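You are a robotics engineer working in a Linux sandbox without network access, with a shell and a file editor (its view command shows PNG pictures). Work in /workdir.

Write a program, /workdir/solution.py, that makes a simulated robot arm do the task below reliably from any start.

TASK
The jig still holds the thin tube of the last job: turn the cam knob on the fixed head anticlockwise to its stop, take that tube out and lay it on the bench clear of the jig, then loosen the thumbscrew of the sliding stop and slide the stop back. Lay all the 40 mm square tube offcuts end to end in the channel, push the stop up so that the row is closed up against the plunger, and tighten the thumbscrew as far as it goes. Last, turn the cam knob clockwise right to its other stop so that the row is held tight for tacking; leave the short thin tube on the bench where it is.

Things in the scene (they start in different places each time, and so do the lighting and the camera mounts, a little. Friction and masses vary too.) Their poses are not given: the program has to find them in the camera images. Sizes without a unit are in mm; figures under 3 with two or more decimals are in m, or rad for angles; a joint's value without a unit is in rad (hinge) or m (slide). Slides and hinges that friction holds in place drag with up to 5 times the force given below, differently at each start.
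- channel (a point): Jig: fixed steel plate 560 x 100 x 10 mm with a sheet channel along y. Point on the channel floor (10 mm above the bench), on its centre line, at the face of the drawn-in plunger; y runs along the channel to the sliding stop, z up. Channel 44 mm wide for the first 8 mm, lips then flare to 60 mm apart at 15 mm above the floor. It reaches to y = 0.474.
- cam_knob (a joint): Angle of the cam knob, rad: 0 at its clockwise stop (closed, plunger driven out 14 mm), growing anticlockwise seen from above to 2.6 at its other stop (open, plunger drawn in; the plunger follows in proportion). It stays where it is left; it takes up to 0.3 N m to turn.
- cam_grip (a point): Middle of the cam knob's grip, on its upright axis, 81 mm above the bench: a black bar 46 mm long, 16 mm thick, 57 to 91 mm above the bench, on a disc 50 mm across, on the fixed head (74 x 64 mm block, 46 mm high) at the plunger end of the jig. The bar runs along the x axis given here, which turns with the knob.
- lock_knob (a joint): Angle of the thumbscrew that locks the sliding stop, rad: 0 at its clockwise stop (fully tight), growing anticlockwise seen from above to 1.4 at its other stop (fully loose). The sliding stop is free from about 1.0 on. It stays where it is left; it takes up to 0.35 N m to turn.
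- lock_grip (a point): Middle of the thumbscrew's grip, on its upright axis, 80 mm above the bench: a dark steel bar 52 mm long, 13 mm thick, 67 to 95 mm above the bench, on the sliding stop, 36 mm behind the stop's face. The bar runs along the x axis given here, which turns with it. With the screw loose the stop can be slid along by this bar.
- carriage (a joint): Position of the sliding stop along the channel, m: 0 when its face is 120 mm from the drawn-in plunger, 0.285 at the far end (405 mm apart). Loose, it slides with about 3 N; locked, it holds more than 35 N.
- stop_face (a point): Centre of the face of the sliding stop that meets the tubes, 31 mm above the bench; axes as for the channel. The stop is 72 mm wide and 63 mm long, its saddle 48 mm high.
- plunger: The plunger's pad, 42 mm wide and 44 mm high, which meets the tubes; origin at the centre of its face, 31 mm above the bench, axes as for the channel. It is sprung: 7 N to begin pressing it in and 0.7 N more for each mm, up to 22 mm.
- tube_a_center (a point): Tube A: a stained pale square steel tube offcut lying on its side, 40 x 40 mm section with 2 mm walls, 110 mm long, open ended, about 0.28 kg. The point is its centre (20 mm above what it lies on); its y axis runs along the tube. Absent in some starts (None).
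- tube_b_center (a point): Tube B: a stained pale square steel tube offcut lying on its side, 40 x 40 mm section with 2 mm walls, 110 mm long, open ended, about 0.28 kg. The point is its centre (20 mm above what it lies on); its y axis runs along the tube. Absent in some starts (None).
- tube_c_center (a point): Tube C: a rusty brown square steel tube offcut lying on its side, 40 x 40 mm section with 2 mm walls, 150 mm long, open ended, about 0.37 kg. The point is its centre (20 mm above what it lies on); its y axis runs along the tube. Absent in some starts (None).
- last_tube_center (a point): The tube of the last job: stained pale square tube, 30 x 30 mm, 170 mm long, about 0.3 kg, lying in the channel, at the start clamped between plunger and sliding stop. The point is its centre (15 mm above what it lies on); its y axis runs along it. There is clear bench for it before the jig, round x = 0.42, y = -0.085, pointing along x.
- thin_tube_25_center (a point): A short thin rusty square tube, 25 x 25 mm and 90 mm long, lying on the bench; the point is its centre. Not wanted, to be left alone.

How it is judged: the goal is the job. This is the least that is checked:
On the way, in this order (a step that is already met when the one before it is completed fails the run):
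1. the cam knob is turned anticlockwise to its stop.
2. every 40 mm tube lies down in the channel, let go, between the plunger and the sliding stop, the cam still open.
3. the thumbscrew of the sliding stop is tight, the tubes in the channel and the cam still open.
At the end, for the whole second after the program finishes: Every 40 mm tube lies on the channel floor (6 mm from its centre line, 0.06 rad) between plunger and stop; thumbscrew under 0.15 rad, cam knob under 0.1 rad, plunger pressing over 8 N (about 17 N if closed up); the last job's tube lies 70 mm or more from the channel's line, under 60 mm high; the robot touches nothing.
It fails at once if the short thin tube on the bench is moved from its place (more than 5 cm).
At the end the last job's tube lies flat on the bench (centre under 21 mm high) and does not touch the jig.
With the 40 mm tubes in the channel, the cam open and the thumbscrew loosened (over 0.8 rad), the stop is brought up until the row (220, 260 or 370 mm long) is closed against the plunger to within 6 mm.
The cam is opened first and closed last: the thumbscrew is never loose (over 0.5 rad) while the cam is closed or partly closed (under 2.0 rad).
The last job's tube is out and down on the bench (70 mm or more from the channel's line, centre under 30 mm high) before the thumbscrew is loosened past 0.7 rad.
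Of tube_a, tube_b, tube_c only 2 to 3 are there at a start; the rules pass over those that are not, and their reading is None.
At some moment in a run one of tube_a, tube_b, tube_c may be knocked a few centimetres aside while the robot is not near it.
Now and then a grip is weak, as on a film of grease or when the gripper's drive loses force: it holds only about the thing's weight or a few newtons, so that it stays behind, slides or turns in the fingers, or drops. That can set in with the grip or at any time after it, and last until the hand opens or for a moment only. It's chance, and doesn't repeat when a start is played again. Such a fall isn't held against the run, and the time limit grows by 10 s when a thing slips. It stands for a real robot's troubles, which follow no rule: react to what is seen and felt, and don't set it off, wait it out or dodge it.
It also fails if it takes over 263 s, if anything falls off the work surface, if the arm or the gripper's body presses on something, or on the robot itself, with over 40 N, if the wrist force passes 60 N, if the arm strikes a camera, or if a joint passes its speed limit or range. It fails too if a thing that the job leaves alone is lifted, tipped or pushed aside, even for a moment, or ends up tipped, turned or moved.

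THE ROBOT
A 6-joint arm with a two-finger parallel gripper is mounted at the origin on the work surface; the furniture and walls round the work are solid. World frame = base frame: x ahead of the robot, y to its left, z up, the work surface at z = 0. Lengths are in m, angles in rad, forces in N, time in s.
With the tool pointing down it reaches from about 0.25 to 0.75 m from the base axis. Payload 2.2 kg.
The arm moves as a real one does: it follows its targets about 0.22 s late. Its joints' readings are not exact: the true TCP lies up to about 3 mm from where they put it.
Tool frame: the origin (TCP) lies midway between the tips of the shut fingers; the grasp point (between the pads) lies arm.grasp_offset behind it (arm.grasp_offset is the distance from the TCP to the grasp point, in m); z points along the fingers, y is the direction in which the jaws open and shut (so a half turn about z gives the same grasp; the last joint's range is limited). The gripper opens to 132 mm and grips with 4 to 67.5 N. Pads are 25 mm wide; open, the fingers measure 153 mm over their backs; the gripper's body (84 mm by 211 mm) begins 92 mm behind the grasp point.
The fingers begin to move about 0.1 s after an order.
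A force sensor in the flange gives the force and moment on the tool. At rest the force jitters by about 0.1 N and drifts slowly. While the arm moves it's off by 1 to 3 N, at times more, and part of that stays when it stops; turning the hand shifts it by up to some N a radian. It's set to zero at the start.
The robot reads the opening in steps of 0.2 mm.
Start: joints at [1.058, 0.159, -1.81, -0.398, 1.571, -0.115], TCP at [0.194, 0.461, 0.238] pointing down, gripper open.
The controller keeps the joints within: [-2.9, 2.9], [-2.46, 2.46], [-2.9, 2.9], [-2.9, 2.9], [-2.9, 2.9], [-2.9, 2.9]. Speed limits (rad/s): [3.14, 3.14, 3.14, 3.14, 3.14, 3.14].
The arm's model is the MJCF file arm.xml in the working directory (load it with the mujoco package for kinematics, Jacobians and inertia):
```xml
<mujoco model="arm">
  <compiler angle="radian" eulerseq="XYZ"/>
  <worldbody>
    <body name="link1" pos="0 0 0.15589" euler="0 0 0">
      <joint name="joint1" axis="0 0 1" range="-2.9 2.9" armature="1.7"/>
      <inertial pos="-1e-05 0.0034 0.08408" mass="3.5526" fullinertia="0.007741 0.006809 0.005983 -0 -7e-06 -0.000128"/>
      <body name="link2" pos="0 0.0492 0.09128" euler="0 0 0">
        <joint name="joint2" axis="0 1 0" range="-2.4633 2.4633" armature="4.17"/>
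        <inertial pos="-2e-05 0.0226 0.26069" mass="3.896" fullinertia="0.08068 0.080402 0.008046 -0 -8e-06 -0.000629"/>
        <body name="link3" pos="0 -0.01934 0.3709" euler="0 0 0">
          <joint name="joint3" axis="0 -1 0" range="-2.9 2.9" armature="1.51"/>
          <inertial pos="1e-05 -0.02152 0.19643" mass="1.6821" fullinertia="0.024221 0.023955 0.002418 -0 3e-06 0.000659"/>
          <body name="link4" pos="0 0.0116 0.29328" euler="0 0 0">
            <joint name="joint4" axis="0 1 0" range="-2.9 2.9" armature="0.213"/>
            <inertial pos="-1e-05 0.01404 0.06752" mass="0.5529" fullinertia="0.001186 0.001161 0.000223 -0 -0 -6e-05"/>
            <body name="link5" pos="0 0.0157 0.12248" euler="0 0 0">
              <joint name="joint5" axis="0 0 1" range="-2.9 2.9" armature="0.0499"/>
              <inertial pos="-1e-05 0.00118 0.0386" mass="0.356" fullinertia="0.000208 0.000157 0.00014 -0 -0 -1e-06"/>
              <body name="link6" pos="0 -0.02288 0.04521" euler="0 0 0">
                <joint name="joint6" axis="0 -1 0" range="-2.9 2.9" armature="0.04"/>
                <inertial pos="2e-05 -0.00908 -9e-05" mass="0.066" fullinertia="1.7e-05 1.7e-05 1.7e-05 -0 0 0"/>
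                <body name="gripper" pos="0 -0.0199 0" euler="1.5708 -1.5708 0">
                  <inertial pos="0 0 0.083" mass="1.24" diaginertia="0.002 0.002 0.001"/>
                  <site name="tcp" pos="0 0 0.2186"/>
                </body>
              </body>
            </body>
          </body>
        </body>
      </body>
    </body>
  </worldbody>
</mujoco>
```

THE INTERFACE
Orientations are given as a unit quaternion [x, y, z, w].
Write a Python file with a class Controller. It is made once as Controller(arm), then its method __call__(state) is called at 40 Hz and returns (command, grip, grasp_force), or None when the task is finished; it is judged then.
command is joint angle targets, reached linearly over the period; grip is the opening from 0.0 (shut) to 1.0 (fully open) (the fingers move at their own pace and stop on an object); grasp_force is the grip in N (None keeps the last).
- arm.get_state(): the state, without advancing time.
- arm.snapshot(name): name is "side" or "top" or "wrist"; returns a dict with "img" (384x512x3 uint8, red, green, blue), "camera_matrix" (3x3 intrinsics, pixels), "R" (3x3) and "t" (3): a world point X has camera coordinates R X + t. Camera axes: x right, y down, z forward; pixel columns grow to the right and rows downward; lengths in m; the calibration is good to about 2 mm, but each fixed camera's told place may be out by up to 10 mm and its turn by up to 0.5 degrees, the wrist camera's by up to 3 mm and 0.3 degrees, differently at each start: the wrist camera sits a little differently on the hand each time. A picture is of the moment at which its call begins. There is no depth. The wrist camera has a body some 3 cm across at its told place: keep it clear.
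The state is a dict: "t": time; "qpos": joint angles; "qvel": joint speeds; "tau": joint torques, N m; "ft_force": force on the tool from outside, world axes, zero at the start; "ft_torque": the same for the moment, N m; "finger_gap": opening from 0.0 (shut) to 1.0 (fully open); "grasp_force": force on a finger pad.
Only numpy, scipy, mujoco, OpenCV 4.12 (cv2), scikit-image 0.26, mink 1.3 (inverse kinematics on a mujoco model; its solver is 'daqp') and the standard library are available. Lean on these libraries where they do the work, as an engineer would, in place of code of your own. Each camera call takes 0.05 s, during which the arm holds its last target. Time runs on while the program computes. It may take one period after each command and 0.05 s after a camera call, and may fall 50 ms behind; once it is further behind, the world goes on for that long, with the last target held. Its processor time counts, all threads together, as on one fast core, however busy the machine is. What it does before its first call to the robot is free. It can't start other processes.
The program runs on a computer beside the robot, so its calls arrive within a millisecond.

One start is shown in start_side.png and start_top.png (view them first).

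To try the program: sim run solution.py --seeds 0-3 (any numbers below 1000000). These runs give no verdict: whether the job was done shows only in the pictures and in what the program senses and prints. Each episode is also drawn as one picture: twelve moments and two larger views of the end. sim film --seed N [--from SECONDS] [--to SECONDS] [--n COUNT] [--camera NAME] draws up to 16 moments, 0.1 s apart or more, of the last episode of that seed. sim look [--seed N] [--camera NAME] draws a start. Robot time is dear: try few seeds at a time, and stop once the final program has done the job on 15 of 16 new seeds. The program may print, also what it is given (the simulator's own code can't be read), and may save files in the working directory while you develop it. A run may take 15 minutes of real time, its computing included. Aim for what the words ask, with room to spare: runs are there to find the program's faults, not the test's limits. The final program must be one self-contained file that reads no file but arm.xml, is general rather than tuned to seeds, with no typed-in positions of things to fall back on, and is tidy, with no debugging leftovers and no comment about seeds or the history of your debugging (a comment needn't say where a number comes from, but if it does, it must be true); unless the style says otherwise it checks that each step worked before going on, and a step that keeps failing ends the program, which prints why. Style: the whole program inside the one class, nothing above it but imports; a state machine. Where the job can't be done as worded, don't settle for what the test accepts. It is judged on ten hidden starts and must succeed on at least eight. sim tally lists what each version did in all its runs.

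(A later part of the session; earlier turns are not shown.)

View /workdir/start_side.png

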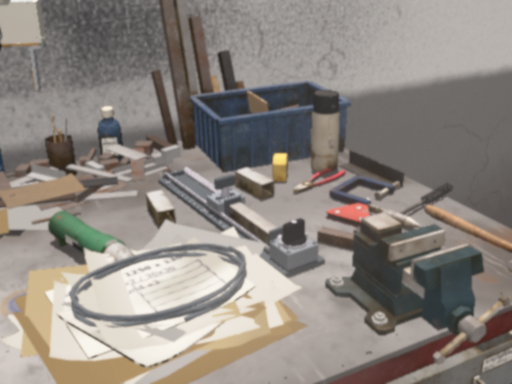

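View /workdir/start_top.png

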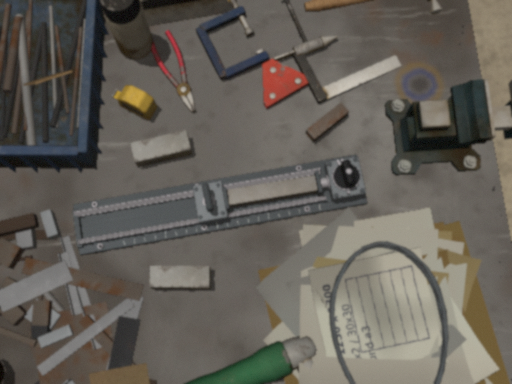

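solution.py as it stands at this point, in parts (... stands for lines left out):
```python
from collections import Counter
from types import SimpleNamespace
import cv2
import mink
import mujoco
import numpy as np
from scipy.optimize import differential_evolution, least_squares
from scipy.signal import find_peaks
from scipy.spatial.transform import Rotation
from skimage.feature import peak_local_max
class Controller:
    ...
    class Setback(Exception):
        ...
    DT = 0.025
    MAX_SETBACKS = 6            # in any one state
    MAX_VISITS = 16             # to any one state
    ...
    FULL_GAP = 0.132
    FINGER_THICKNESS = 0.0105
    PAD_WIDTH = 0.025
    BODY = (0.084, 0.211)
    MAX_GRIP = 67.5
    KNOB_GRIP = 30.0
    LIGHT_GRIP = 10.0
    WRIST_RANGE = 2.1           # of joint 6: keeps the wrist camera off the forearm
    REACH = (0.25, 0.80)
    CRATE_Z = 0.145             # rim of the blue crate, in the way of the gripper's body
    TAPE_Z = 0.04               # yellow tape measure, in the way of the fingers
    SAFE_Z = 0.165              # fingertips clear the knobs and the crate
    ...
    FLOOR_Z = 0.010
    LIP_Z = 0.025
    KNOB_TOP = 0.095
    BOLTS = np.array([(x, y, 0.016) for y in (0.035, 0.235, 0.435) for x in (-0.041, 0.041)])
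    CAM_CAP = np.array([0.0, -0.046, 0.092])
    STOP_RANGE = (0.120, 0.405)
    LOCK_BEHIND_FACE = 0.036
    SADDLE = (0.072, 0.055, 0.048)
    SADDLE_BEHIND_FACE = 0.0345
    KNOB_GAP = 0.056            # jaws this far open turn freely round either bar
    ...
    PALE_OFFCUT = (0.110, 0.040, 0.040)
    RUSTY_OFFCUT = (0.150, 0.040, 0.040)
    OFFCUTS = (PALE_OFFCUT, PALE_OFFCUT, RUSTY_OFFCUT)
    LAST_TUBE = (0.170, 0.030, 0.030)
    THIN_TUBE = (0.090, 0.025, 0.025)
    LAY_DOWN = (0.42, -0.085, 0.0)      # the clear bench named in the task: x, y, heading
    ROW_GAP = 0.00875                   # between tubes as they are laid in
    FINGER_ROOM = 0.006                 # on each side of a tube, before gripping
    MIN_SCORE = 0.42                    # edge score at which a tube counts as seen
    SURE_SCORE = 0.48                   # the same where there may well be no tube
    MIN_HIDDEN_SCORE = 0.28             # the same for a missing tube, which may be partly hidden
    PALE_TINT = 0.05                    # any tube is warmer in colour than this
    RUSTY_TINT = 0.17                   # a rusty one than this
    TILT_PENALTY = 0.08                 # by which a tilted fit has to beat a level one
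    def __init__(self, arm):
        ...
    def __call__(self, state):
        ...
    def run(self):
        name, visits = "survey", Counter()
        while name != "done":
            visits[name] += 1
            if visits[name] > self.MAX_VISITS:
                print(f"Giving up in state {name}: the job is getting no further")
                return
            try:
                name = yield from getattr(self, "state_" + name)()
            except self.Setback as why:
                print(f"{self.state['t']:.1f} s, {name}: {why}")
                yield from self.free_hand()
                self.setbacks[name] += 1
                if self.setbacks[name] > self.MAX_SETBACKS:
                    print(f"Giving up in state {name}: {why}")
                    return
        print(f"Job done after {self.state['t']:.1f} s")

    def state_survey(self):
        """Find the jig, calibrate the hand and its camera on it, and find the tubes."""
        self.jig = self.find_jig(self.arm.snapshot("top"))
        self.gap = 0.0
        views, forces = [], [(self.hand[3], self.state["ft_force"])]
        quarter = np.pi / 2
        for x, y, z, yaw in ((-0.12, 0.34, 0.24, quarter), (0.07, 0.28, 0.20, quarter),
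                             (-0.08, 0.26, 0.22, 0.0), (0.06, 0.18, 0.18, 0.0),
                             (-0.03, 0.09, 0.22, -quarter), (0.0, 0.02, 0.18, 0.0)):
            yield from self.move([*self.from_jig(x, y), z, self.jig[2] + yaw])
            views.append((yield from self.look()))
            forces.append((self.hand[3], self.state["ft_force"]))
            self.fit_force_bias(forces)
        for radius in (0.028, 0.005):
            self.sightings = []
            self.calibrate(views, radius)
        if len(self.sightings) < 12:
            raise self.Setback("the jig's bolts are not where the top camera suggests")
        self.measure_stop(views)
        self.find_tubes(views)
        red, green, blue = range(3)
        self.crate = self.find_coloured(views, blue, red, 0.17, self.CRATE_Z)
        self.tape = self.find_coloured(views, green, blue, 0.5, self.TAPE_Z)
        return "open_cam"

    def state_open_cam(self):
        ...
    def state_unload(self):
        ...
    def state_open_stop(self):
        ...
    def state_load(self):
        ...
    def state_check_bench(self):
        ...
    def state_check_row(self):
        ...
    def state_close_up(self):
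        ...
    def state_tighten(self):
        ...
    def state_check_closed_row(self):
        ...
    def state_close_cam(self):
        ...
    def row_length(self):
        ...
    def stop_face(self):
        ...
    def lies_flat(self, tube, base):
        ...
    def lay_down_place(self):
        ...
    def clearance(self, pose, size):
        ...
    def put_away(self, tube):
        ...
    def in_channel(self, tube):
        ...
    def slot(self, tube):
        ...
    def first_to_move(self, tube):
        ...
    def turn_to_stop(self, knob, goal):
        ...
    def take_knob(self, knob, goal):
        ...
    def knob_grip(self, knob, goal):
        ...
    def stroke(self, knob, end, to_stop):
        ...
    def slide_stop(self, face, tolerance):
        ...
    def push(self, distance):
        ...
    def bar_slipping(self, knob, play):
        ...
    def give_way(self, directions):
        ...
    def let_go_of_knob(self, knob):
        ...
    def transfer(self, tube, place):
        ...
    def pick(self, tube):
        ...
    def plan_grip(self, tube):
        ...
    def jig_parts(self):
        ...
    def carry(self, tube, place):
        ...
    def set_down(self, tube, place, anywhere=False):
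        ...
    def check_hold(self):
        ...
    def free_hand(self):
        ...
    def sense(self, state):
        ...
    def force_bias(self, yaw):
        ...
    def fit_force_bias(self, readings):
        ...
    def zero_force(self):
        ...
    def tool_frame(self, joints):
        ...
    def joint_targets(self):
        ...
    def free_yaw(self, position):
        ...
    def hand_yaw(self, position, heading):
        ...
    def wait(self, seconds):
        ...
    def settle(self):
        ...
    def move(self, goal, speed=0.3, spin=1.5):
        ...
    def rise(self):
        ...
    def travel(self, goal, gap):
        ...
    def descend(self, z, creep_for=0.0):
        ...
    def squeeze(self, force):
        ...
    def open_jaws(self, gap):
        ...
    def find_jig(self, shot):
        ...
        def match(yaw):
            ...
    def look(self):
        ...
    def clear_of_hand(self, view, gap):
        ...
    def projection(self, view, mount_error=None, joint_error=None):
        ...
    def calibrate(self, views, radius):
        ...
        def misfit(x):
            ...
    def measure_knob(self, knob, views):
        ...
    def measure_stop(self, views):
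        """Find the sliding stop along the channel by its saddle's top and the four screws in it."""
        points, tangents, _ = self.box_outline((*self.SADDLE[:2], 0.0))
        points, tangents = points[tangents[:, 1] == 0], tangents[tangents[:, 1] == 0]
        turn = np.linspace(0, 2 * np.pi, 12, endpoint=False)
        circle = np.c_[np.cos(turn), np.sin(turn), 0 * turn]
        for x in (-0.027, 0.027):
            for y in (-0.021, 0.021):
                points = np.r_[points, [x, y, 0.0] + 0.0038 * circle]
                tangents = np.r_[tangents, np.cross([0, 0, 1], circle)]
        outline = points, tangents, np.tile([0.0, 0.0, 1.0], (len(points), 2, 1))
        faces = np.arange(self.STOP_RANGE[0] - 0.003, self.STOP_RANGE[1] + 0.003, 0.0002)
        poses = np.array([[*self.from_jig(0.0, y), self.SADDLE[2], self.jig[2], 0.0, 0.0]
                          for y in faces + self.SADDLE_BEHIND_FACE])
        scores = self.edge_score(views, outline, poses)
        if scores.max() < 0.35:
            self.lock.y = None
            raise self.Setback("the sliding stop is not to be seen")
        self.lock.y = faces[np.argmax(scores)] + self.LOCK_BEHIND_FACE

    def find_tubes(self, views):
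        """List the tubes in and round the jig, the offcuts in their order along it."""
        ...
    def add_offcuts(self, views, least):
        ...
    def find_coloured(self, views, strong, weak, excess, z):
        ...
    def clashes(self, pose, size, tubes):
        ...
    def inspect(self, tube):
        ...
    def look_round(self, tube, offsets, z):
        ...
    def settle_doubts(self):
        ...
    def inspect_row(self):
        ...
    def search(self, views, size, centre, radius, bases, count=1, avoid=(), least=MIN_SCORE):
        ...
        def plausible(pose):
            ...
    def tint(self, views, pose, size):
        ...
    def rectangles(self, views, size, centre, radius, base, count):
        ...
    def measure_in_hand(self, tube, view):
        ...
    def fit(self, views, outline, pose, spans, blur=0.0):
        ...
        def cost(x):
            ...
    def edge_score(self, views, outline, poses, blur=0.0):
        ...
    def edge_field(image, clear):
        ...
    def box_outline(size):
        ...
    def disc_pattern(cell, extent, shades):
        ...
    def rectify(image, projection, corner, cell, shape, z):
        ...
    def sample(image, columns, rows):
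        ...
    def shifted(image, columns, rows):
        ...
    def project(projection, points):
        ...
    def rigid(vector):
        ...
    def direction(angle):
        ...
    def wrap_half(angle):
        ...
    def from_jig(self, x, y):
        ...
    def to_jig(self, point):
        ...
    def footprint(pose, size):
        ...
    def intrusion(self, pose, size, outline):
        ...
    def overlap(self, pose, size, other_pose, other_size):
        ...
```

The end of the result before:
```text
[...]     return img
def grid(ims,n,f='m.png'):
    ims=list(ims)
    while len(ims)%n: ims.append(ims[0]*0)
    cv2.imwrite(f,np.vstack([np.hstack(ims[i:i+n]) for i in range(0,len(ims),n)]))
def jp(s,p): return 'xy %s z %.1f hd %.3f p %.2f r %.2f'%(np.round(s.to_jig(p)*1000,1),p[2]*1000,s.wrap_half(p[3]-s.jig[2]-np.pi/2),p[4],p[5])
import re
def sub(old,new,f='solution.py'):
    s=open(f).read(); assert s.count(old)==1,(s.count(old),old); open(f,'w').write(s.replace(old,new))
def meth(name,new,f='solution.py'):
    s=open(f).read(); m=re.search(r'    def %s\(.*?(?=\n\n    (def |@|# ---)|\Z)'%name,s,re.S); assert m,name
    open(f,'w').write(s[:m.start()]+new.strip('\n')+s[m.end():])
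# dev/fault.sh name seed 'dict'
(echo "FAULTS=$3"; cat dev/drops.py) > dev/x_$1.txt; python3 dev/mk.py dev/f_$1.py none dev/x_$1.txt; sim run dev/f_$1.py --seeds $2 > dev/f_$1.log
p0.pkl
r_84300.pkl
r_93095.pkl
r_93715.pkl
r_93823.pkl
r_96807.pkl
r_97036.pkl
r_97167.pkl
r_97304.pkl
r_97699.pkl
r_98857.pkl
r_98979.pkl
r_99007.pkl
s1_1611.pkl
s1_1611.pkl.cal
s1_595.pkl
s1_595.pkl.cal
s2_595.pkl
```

```bash
cd /workdir && python3 dev/mk.py dev/t.py open_cam && sim run dev/t.py --seeds 206 2>&1 | tail -30; sed -n 330,342p solution.py
```

```text
seed 206: ran (19.32 s, 2.07 s of it while the program computed)
  peaks (forces smoothed over 0.04 s; joint_speed as a share of its limit): {'wrist_N': 1.3, 'joint_speed': 0.48}
  printed:
       0.0 == survey (peak 0 N)
    11.5 s, survey: the sliding stop is not to be seen
      12.6 == survey (peak 4 N)
    12.6 s, survey: the top camera does not show the jig
      13.5 == survey (peak 1 N)
    13.5 s, survey: the top camera does not show the jig
      14.4 == survey (peak 1 N)
    14.4 s, survey: the top camera does not show the jig
      15.3 == survey (peak 1 N)
    15.3 s, survey: the top camera does not show the jig
      16.2 == survey (peak 1 N)
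    16.2 s, survey: the top camera does not show the jig
      17.1 == survey (peak 1 N)
    17.1 s, survey: the top camera does not show the jig
    Giving up in state survey: the top camera does not show the jig
    data/r_91605.pkl cal [ 0.6119 -0.223   0.0825] [ 0.0006 -0.0013 -0.0001  0.0003  0.0005  0.0005] [-0.     -0.0002  0.0012 -0.0008  0.0018 -0.0068] 19
seed 206 drawn, picture: /workdir/pics/film_42_206.png
1 run
            self.measure_knob(knob, [(yield from self.look())])
            yield from self.move([*self.from_jig(0.0, knob.y), 0.10, above[3]], speed=0.15)
            if (yield from self.descend(knob.grip_z)):
                raise self.Setback(f"the fingers struck something on the way down to the {knob.name}")
            self.measure_knob(knob, [(yield from self.look())])
        pose, end = self.knob_grip(knob, goal)
        yield from self.move(pose, spin=1.8)
        yield from self.settle()
        gap = yield from self.squeeze(self.KNOB_GRIP)
        if not -0.002 < gap - knob.size[1] < 0.005:
            raise self.Setback(f"the fingers closed to {gap * 1000:.0f} mm on the {knob.name}")
        return end
```

```bash
cd /workdir && cat > dev/st.py <<'E'
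from dev.off import *
def prof(c,views):
    f=c.edge_score;keep=[]
    c.edge_score=lambda *a,**k:(keep.append(f(*a,**k)),keep[-1])[1]
    try:c.measure_stop(views)
    except Exception as e: pass
    del c.edge_score
    sc=keep[0];i=np.argmax(sc);return 117+i*.2,sc[i],sc[abs(np.arange(len(sc))-i)>20].max()
if __name__=='__main__':
    c,V,r=load('data/r_91605.pkl')
    print(prof(c,V),[np.round(prof(c,[v]),2) for v in V])
    y=prof(c,V)[0]/1000+c.SADDLE_BEHIND_FACE
    ims=[]
    for v in V:
        p=np.r_[c.from_jig(0,y),.048,c.jig[2],0,0]
        u=c.project(c.projection(v),p[:3])
        im=draw(c,v,(.072,.055,0),p,k=3); im=np.clip(im*1.8,0,255).astype('u1')
        ims.append(cv2.getRectSubPix(im,(450,450),tuple(map(float,u*3))))
    grid(ims,3)
    for f in sorted(glob.glob('data/r_*.pkl')):
        c,V,r=load(f)
        S=[v for v in V if v.name=='survey'][-6:]
        print(f,np.round(prof(c,S),2),' '.join('%.2f/%.2f'%prof(c,[V[k[1][0]]])[1:] for k in r['calls'] if k[0]=='knob' and k[2]=='thumbscrew'))
E
python3 -m dev.st
```

View /workdir/m.png

```text
(np.float64(184.4), np.float64(0.3390570710292137), np.float64(0.13357048044631536)) [array([184.2 ,   0.28,   0.19]), array([184.2 ,   0.4 ,   0.25]), array([184.4 ,   0.36,   0.21]), array([184.  ,   0.34,   0.18]), array([184.6 ,   0.2 ,   0.13]), array([185.4 ,   0.35,   0.17])]
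data/r_84300.pkl [183.     0.44   0.16] 0.57/0.16 0.58/0.20 0.58/0.14 0.56/0.15 0.54/0.21 0.62/0.17 0.60/0.17 0.59/0.19
data/r_91605.pkl [184.4    0.34   0.13] 
data/r_93095.pkl [182.8    0.41   0.13] 0.52/0.14 0.51/0.21 0.59/0.17 0.60/0.13 0.56/0.10 0.60/0.11 0.59/0.10 0.51/0.33
data/r_93715.pkl [180.8    0.45   0.17] 0.56/0.14 0.54/0.20 0.54/0.14 0.54/0.12 0.56/0.17 0.56/0.13 0.61/0.14 0.49/0.18 0.55/0.22
data/r_93823.pkl [182.     0.43   0.14] 
data/r_96807.pkl [186.4    0.46   0.19] 0.59/0.25 0.50/0.21 0.61/0.17 0.64/0.19 0.57/0.23 0.65/0.18 0.64/0.15 0.55/0.09 0.65/0.15 0.63/0.14 0.48/0.24
data/r_97036.pkl [183.6    0.41   0.19] 0.53/0.14 0.50/0.31 0.59/0.15 0.57/0.17 0.59/0.18 0.58/0.16 0.58/0.17 0.52/0.22
data/r_97167.pkl [181.2    0.42   0.15] 0.51/0.14 0.54/0.21 0.60/0.16 0.62/0.20 0.56/0.27 0.63/0.19 0.60/0.17 0.55/0.25 0.62/0.20 0.57/0.12 0.54/0.22
data/r_97304.pkl [182.8    0.43   0.16] 0.52/0.13 0.53/0.22 0.58/0.16 0.60/0.17 0.58/0.15 0.60/0.15 0.60/0.13 0.53/0.23
data/r_97699.pkl [180.6    0.42   0.17] 0.48/0.12 0.48/0.21 0.61/0.20 0.63/0.18 0.59/0.25 0.59/0.20 0.63/0.16 0.45/0.20
data/r_98857.pkl [190.4    0.47   0.14] 0.47/0.20 0.48/0.17 0.61/0.15 0.63/0.18 0.52/0.23 0.60/0.19 0.61/0.14 0.50/0.18
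data/r_98979.pkl [183.8    0.41   0.14] 0.54/0.13 0.51/0.19 0.57/0.14 0.57/0.17 0.51/0.18 0.58/0.14 0.56/0.15 0.53/0.11 0.57/0.15 0.60/0.12 0.47/0.22
data/r_99007.pkl [183.     0.44   0.14] 0.52/0.12 0.48/0.21 0.63/0.17 0.62/0.18 0.52/0.20 0.65/0.18 0.64/0.15 0.47/0.24
```

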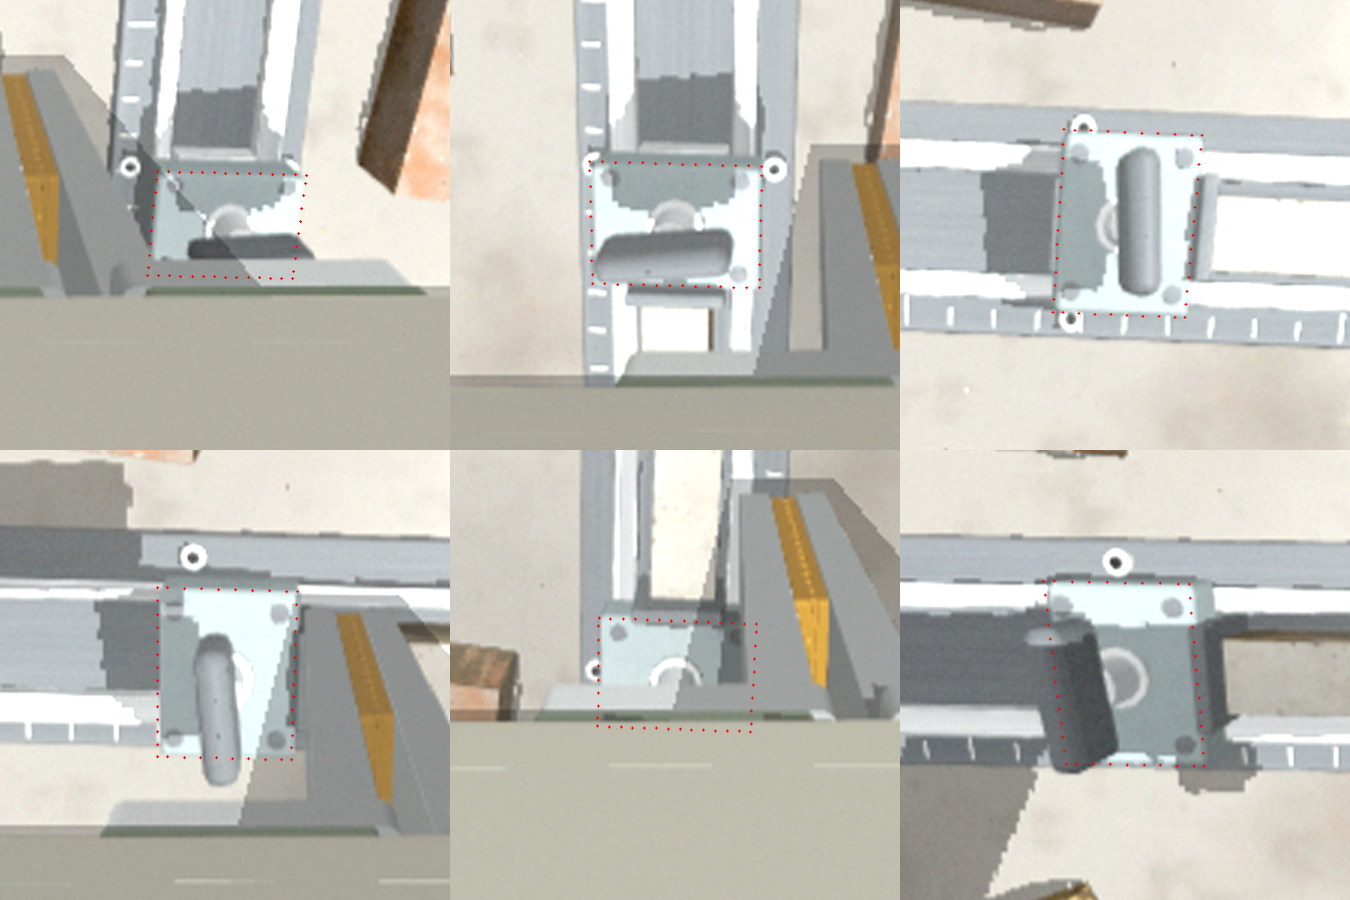

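```bash
cd /workdir && python3 - <<'E'
from dev.ed import *
sub('''        scores = self.edge_score(views, outline, poses)
        if scores.max() < 0.35:
            self.lock.y = None
            raise self.Setback("the sliding stop is not to be seen")
        self.lock.y = faces[np.argmax(scores)] + self.LOCK_BEHIND_FACE
''','''        scores = self.edge_score(views, outline, poses)
        face = faces[np.argmax(scores)]
        rival = scores[np.abs(faces - face) > 0.004].max()
        if scores.max() < max(0.25, rival + 0.06):
            self.lock.y = None
            raise self.Setback("the sliding stop is not to be seen")
        self.lock.y = face + self.LOCK_BEHIND_FACE
''')
sub('name, visits = "survey", Counter()','name, visits = "sight_jig", Counter()')
sub('''    def state_survey(self):
        """Find the jig, calibrate the hand and its camera on it, and find the tubes."""
        self.jig = self.find_jig(self.arm.snapshot("top"))
        self.gap = 0.0
        views, forces = [], [(self.hand[3], self.state["ft_force"])]
        quarter = np.pi / 2
''','''    def state_sight_jig(self):
        """Find the jig roughly, before the arm gets in the top camera's way."""
        self.jig = self.find_jig(self.arm.snapshot("top"))
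        yield
        return "survey"

    def state_survey(self):
        """Calibrate the hand and its camera on the jig, and find the stop and the tubes."""
        self.gap = 0.0
        views, forces = [], [(self.hand[3], self.state["ft_force"])]
        retries = self.setbacks["survey"]
        aside = 0.025 * min(retries, 1) * self.direction(2.4 * retries)     # new viewpoints, new shadows
        quarter = np.pi / 2
''')
sub("yield from self.move([*self.from_jig(x, y), z, self.jig[2] + yaw])","yield from self.move([*(self.from_jig(x, y) + aside), z, self.jig[2] + yaw])")
E
python3 dev/mk.py dev/t.py open_cam && sim run dev/t.py --seeds 206,300-310 2>&1 | grep -v "peaks\|printed\|drawn\|==" | cut -c1-330
```

```text
seed 206: ran (15.2 s, 2.65 s of it while the program computed)
      11.5   search 0.17 v 5 0.1s xy [-1.9 99. ] z 26.0 hd -0.005 p 0.00 r 0.00 s 0.72
      11.5   search 0.11 v 5 0.8s xy [-147.6  315.7] z 20.3 hd 0.386 p 0.00 r 0.00 s 0.65 | xy [112.1 308.8] z 21.0 hd -0.108 p 0.00 r 0.00 s 0.45
      11.5   search 0.15 v 5 0.8s xy [111.8 306.3] z 20.5 hd -0.114 p 0.00 r 0.00 s 0.68 | xy [-155.   334.5] z 20.3 hd 0.383 p 0.00 r 0.00 s 0.45 | xy [-140.1  297.1] z 19.8 hd 0.387 p 0.00 r 0.00 s 0.45
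      11.5   search 0.09 v 5 0.8s xy [115.2 -17.3] z 13.0 hd 0.928 p 0.00 r 0.00 s 0.66
    Job done after 11.5 s
    data/r_91605.pkl cal [ 0.6119 -0.2229  0.0827] [ 0.0007 -0.0013 -0.0001  0.0003  0.0004  0.0005] [-0.     -0.0002  0.0013 -0.0008  0.0019 -0.0069] 19
seed 300: ran (15.42 s, 2.9 s of it while the program computed)
      11.5   search 0.17 v 5 0.1s xy [-0.6 98.2] z 25.9 hd 0.013 p 0.00 r 0.00 s 0.68
      11.5   search 0.11 v 5 0.8s xy [-147.7  294. ] z 21.2 hd 0.147 p 0.00 r 0.00 s 0.66 | xy [118.5 332.1] z 20.9 hd -0.224 p 0.00 r 0.00 s 0.46
      11.5   search 0.15 v 5 0.8s xy [118.2 330.4] z 20.6 hd -0.225 p 0.00 r 0.00 s 0.68 | xy [-145.   274.1] z 20.8 hd 0.146 p 0.00 r 0.00 s 0.46
      11.5   search 0.09 v 5 0.8s xy [117.4 -22.8] z 13.3 hd 0.396 p 0.00 r 0.00 s 0.67
    Job done after 11.5 s
    data/r_96553.pkl cal [ 0.6034 -0.2127  0.0701] [ 0.0015  0.0005 -0.0003 -0.0003  0.0046  0.0012] [ 0.      0.0007  0.001  -0.0007  0.0019 -0.0123] 19
seed 301: ran (15.45 s, 2.8 s of it while the program computed)
      11.6   search 0.17 v 5 0.1s xy [-1.9 96.2] z 25.8 hd 0.001 p 0.00 r 0.00 s 0.71
      11.6   search 0.11 v 5 0.8s xy [-138.3  333.3] z 20.8 hd 0.036 p 0.00 r 0.00 s 0.74 | xy [114.3 152.8] z 20.6 hd -0.361 p 0.00 r 0.00 s 0.70 | xy [145.3 326.4] z 20.7 hd -0.481 p 0.00 r 0.00 s 0.45
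      11.6   search 0.15 v 5 0.8s xy [144.5 324.9] z 20.7 hd -0.478 p 0.00 r 0.00 s 0.71 | xy [-137.6  313.2] z 21.0 hd 0.034 p 0.00 r 0.00 s 0.53 | xy [-139.   353.8] z 20.8 hd 0.034 p 0.00 r 0.00 s 0.52
      11.6   search 0.09 v 5 0.8s xy [123.4  -5.5] z 12.9 hd -0.067 p 0.00 r 0.00 s 0.72
    Job done after 11.6 s
    data/r_89888.pkl cal [ 0.6179 -0.2312  0.1852] [ 0.0001  0.0005  0.0004 -0.0006 -0.0013  0.0004] [-0.      0.0006  0.0014 -0.0012  0.0021 -0.0106] 18
seed 302: ran (15.27 s, 2.73 s of it while the program computed)
      11.5   search 0.17 v 5 0.1s xy [ 1.4 96.2] z 25.9 hd -0.005 p 0.00 r 0.00 s 0.69
      11.5   search 0.11 v 5 0.8s xy [110.2 146.1] z 20.0 hd 0.286 p 0.00 r 0.00 s 0.68 | xy [101.5 316.1] z 20.3 hd 0.172 p 0.00 r 0.00 s 0.67
      11.5   search 0.15 v 5 0.8s xy [ 97.9 336.1] z 20.5 hd 0.173 p 0.00 r 0.00 s 0.48 | xy [104.5 165.4] z 20.1 hd 0.285 p 0.00 r 0.00 s 0.42
      11.5   search 0.09 v 5 0.5s xy [139.5 -45.2] z 12.8 hd 0.920 p 0.00 r 0.00 s 0.63
    Job done after 11.5 s
    data/r_92479.pkl cal [ 0.5977 -0.2064  0.0436] [0.0002 0.0028 0.0001 0.0002 0.0026 0.0013] [ 0.     -0.      0.0009 -0.0006  0.0022 -0.0124] 17
seed 303: ran (15.41 s, 2.86 s of it while the program computed)
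      11.5   search 0.17 v 5 0.2s xy [-3.  99.3] z 26.1 hd 0.001 p 0.00 r 0.00 s 0.67
      11.5   search 0.11 v 5 0.9s xy [119.5 134. ] z 20.7 hd 0.227 p 0.00 r 0.00 s 0.67 | xy [-143.3  294.7] z 20.2 hd -0.042 p 0.00 r 0.00 s 0.64
      11.5   search 0.15 v 5 0.9s 
      11.5   search 0.09 v 5 0.8s xy [131.9 -16.4] z 12.9 hd 0.655 p 0.00 r 0.00 s 0.68
    Job done after 11.5 s
    data/r_99051.pkl cal [ 0.5908 -0.2211  0.0739] [ 0.0022 -0.0015 -0.0011  0.0016  0.0009  0.0006] [ 0.      0.0004  0.0014 -0.001   0.002  -0.0127] 17
seed 304: ran (15.23 s, 2.83 s of it while the program computed)
      11.3   search 0.17 v 5 0.1s xy [ 1.3 99.5] z 26.0 hd 0.013 p 0.00 r 0.00 s 0.68
      11.3   search 0.11 v 5 0.9s xy [ 89.3 122.2] z 20.8 hd -0.232 p 0.00 r 0.00 s 0.68 | xy [111.1 268.8] z 20.8 hd -0.332 p 0.00 r 0.00 s 0.66
      11.3   search 0.15 v 5 0.9s xy [ 84.9 102.6] z 20.3 hd -0.231 p 0.00 r 0.00 s 0.45
      11.3   search 0.09 v 5 0.6s xy [120.5 -54.5] z 13.5 hd 0.148 p 0.00 r 0.00 s 0.69
    Job done after 11.3 s
    data/r_86131.pkl cal [ 0.6128 -0.191   0.1344] [-0.0008 -0.0019 -0.0001  0.0012  0.0015  0.0012] [ 0.     -0.0001  0.0011 -0.0007  0.0022 -0.0126] 18
seed 305: ran (15.37 s, 2.97 s of it while the program computed)
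      11.4   search 0.17 v 5 0.1s xy [ -0.9 100.7] z 25.9 hd 0.007 p 0.00 r 0.00 s 0.71
      11.4   search 0.11 v 5 0.8s xy [-126.2  294.9] z 21.4 hd -0.157 p 0.00 r 0.00 s 0.64 | xy [118.5 118.9] z 20.9 hd -0.458 p 0.00 r 0.00 s 0.50
      11.4   search 0.15 v 5 1.0s xy [110.  101.2] z 20.3 hd -0.456 p 0.00 r 0.00 s 0.65
      11.4   search 0.09 v 5 0.7s xy [135.2 -41.6] z 13.1 hd 0.666 p 0.00 r 0.00 s 0.64
    Job done after 11.4 s
    data/r_91850.pkl cal [ 0.6059 -0.1986  0.173 ] [ 0.0011 -0.0005  0.0004 -0.      0.0018  0.0008] [-0.     -0.0002  0.0013 -0.0008  0.0008 -0.0087] 17
seed 306: ran (15.32 s, 2.77 s of it while the program computed)
      11.5   search 0.17 v 5 0.1s xy [-1.8 98.7] z 26.1 hd 0.019 p 0.00 r 0.00 s 0.69
      11.5   search 0.11 v 5 0.8s xy [126.3 149.5] z 20.8 hd -0.365 p 0.00 r 0.00 s 0.65
      11.5   search 0.15 v 5 0.9s xy [-130.8  323.7] z 20.5 hd -0.472 p 0.00 r 0.00 s 0.61
      11.5   search 0.09 v 5 0.6s xy [129.  -41.3] z 13.4 hd 0.685 p 0.00 r 0.00 s 0.68
    Job done after 11.5 s
    data/r_88142.pkl cal [ 0.6051 -0.2256  0.1741] [ 0.001   0.0004  0.0003 -0.0005  0.0044  0.0013] [ 0.     -0.0004  0.0008 -0.0005  0.0022 -0.0132] 17
seed 307: ran (14.99 s, 2.52 s of it while the program computed)
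      11.5   search 0.17 v 5 0.1s xy [-2. 96.] z 26.3 hd 0.007 p 0.00 r 0.00 s 0.73
      11.5   search 0.11 v 5 0.8s xy [ 83.1 111.9] z 20.7 hd 0.257 p 0.00 r 0.00 s 0.64 | xy [-146.5  308.2] z 20.7 hd -0.020 p 0.00 r 0.00 s 0.60
      11.5   search 0.15 v 5 0.8s xy [-146.9  288.6] z 20.5 hd -0.019 p 0.00 r 0.00 s 0.62 | xy [88.4 92.3] z 20.7 hd 0.257 p 0.00 r 0.00 s 0.47
      11.5   search 0.09 v 5 0.7s xy [105.2 -62.2] z 13.8 hd 0.867 p 0.00 r 0.00 s 0.66
    Job done after 11.5 s
    data/r_95017.pkl cal [ 0.6237 -0.2034  0.1808] [ 0.0029 -0.0018 -0.0003  0.0013  0.0029  0.0007] [ 0.     -0.      0.0011 -0.0008  0.0015 -0.006 ] 18
seed 308: ran (15.38 s, 2.86 s of it while the program computed)
      11.5   search 0.17 v 5 0.1s xy [ 1.4 97.9] z 25.7 hd -0.005 p 0.00 r 0.00 s 0.72
      11.5   search 0.11 v 5 0.8s xy [-136.3  296.8] z 21.1 hd 0.028 p 0.00 r 0.00 s 0.70 | xy [ 88.1 123.8] z 20.7 hd 0.152 p 0.00 r 0.00 s 0.61 | xy [121.7 326.6] z 20.4 hd -0.023 p 0.00 r 0.00 s 0.52 | xy [121.5 309.8] z 20.2 hd -0.023 p 0.00 r 0.00 s 0.45
      11.5   search 0.15 v 5 0.9s xy [121.3 307.2] z 20.3 hd -0.023 p 0.00 r 0.00 s 0.70 | xy [ 91.2 103.5] z 20.1 hd 0.152 p 0.00 r 0.00 s 0.42
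      11.5   search 0.09 v 5 0.8s xy [132.8 -24.4] z 12.9 hd 0.558 p 0.00 r 0.00 s 0.66
    Job done after 11.5 s
    data/r_88621.pkl cal [ 0.6121 -0.2125  0.113 ] [-0.0013 -0.0027 -0.0013  0.0017 -0.0008  0.0006] [-0.      0.0004  0.0008 -0.0006  0.0019 -0.0087] 19
seed 309: ran (15.61 s, 2.91 s of it while the program computed)
      11.7   search 0.17 v 5 0.1s xy [ 1.2 98.4] z 25.6 hd 0.017 p 0.00 r 0.00 s 0.66
      11.7   search 0.11 v 5 0.9s xy [142.2 338.2] z 20.5 hd -0.154 p 0.00 r 0.00 s 0.68 | xy [110.4 184.9] z 20.7 hd -0.226 p 0.00 r 0.00 s 0.49
      11.7   search 0.15 v 5 0.9s xy [106.3 165.8] z 20.4 hd -0.223 p 0.00 r 0.00 s 0.61 | xy [145.3 358. ] z 20.3 hd -0.152 p 0.00 r 0.00 s 0.51
      11.7   search 0.09 v 5 0.8s xy [134.   20.4] z 12.7 hd 0.786 p 0.00 r 0.00 s 0.64
    Job done after 11.7 s
    data/r_97423.pkl cal [ 0.6028 -0.2416  0.1323] [-0.0002 -0.0016 -0.0007 -0.0014  0.0003  0.0008] [ 0.     -0.0002  0.0013 -0.0013  0.0014 -0.0128] 19
seed 310: ran (15.03 s, 2.58 s of it while the program computed)
      11.4   search 0.17 v 5 0.1s xy [-0.2 98.8] z 25.7 hd -0.007 p 0.00 r 0.00 s 0.71
      11.4   search 0.11 v 5 0.8s xy [118.6 273.7] z 21.1 hd 0.063 p 0.00 r 0.00 s 0.72 | xy [-138.2  283.5] z 20.3 hd -0.329 p 0.00 r 0.00 s 0.53
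      11.4   search 0.15 v 5 1.0s xy [-144.2  264.8] z 20.4 hd -0.324 p 0.00 r 0.00 s 0.62
      11.4   search 0.09 v 5 0.8s xy [120.  -77.4] z 12.9 hd 0.222 p 0.00 r 0.00 s 0.71
    Job done after 11.4 s
    data/r_83018.pkl cal [ 0.6137 -0.1872  0.1438] [-0.0001 -0.0012 -0.0007  0.0011  0.0016  0.0011] [ 0.      0.0001  0.0014 -0.001   0.0024 -0.0111] 18
12 run
```

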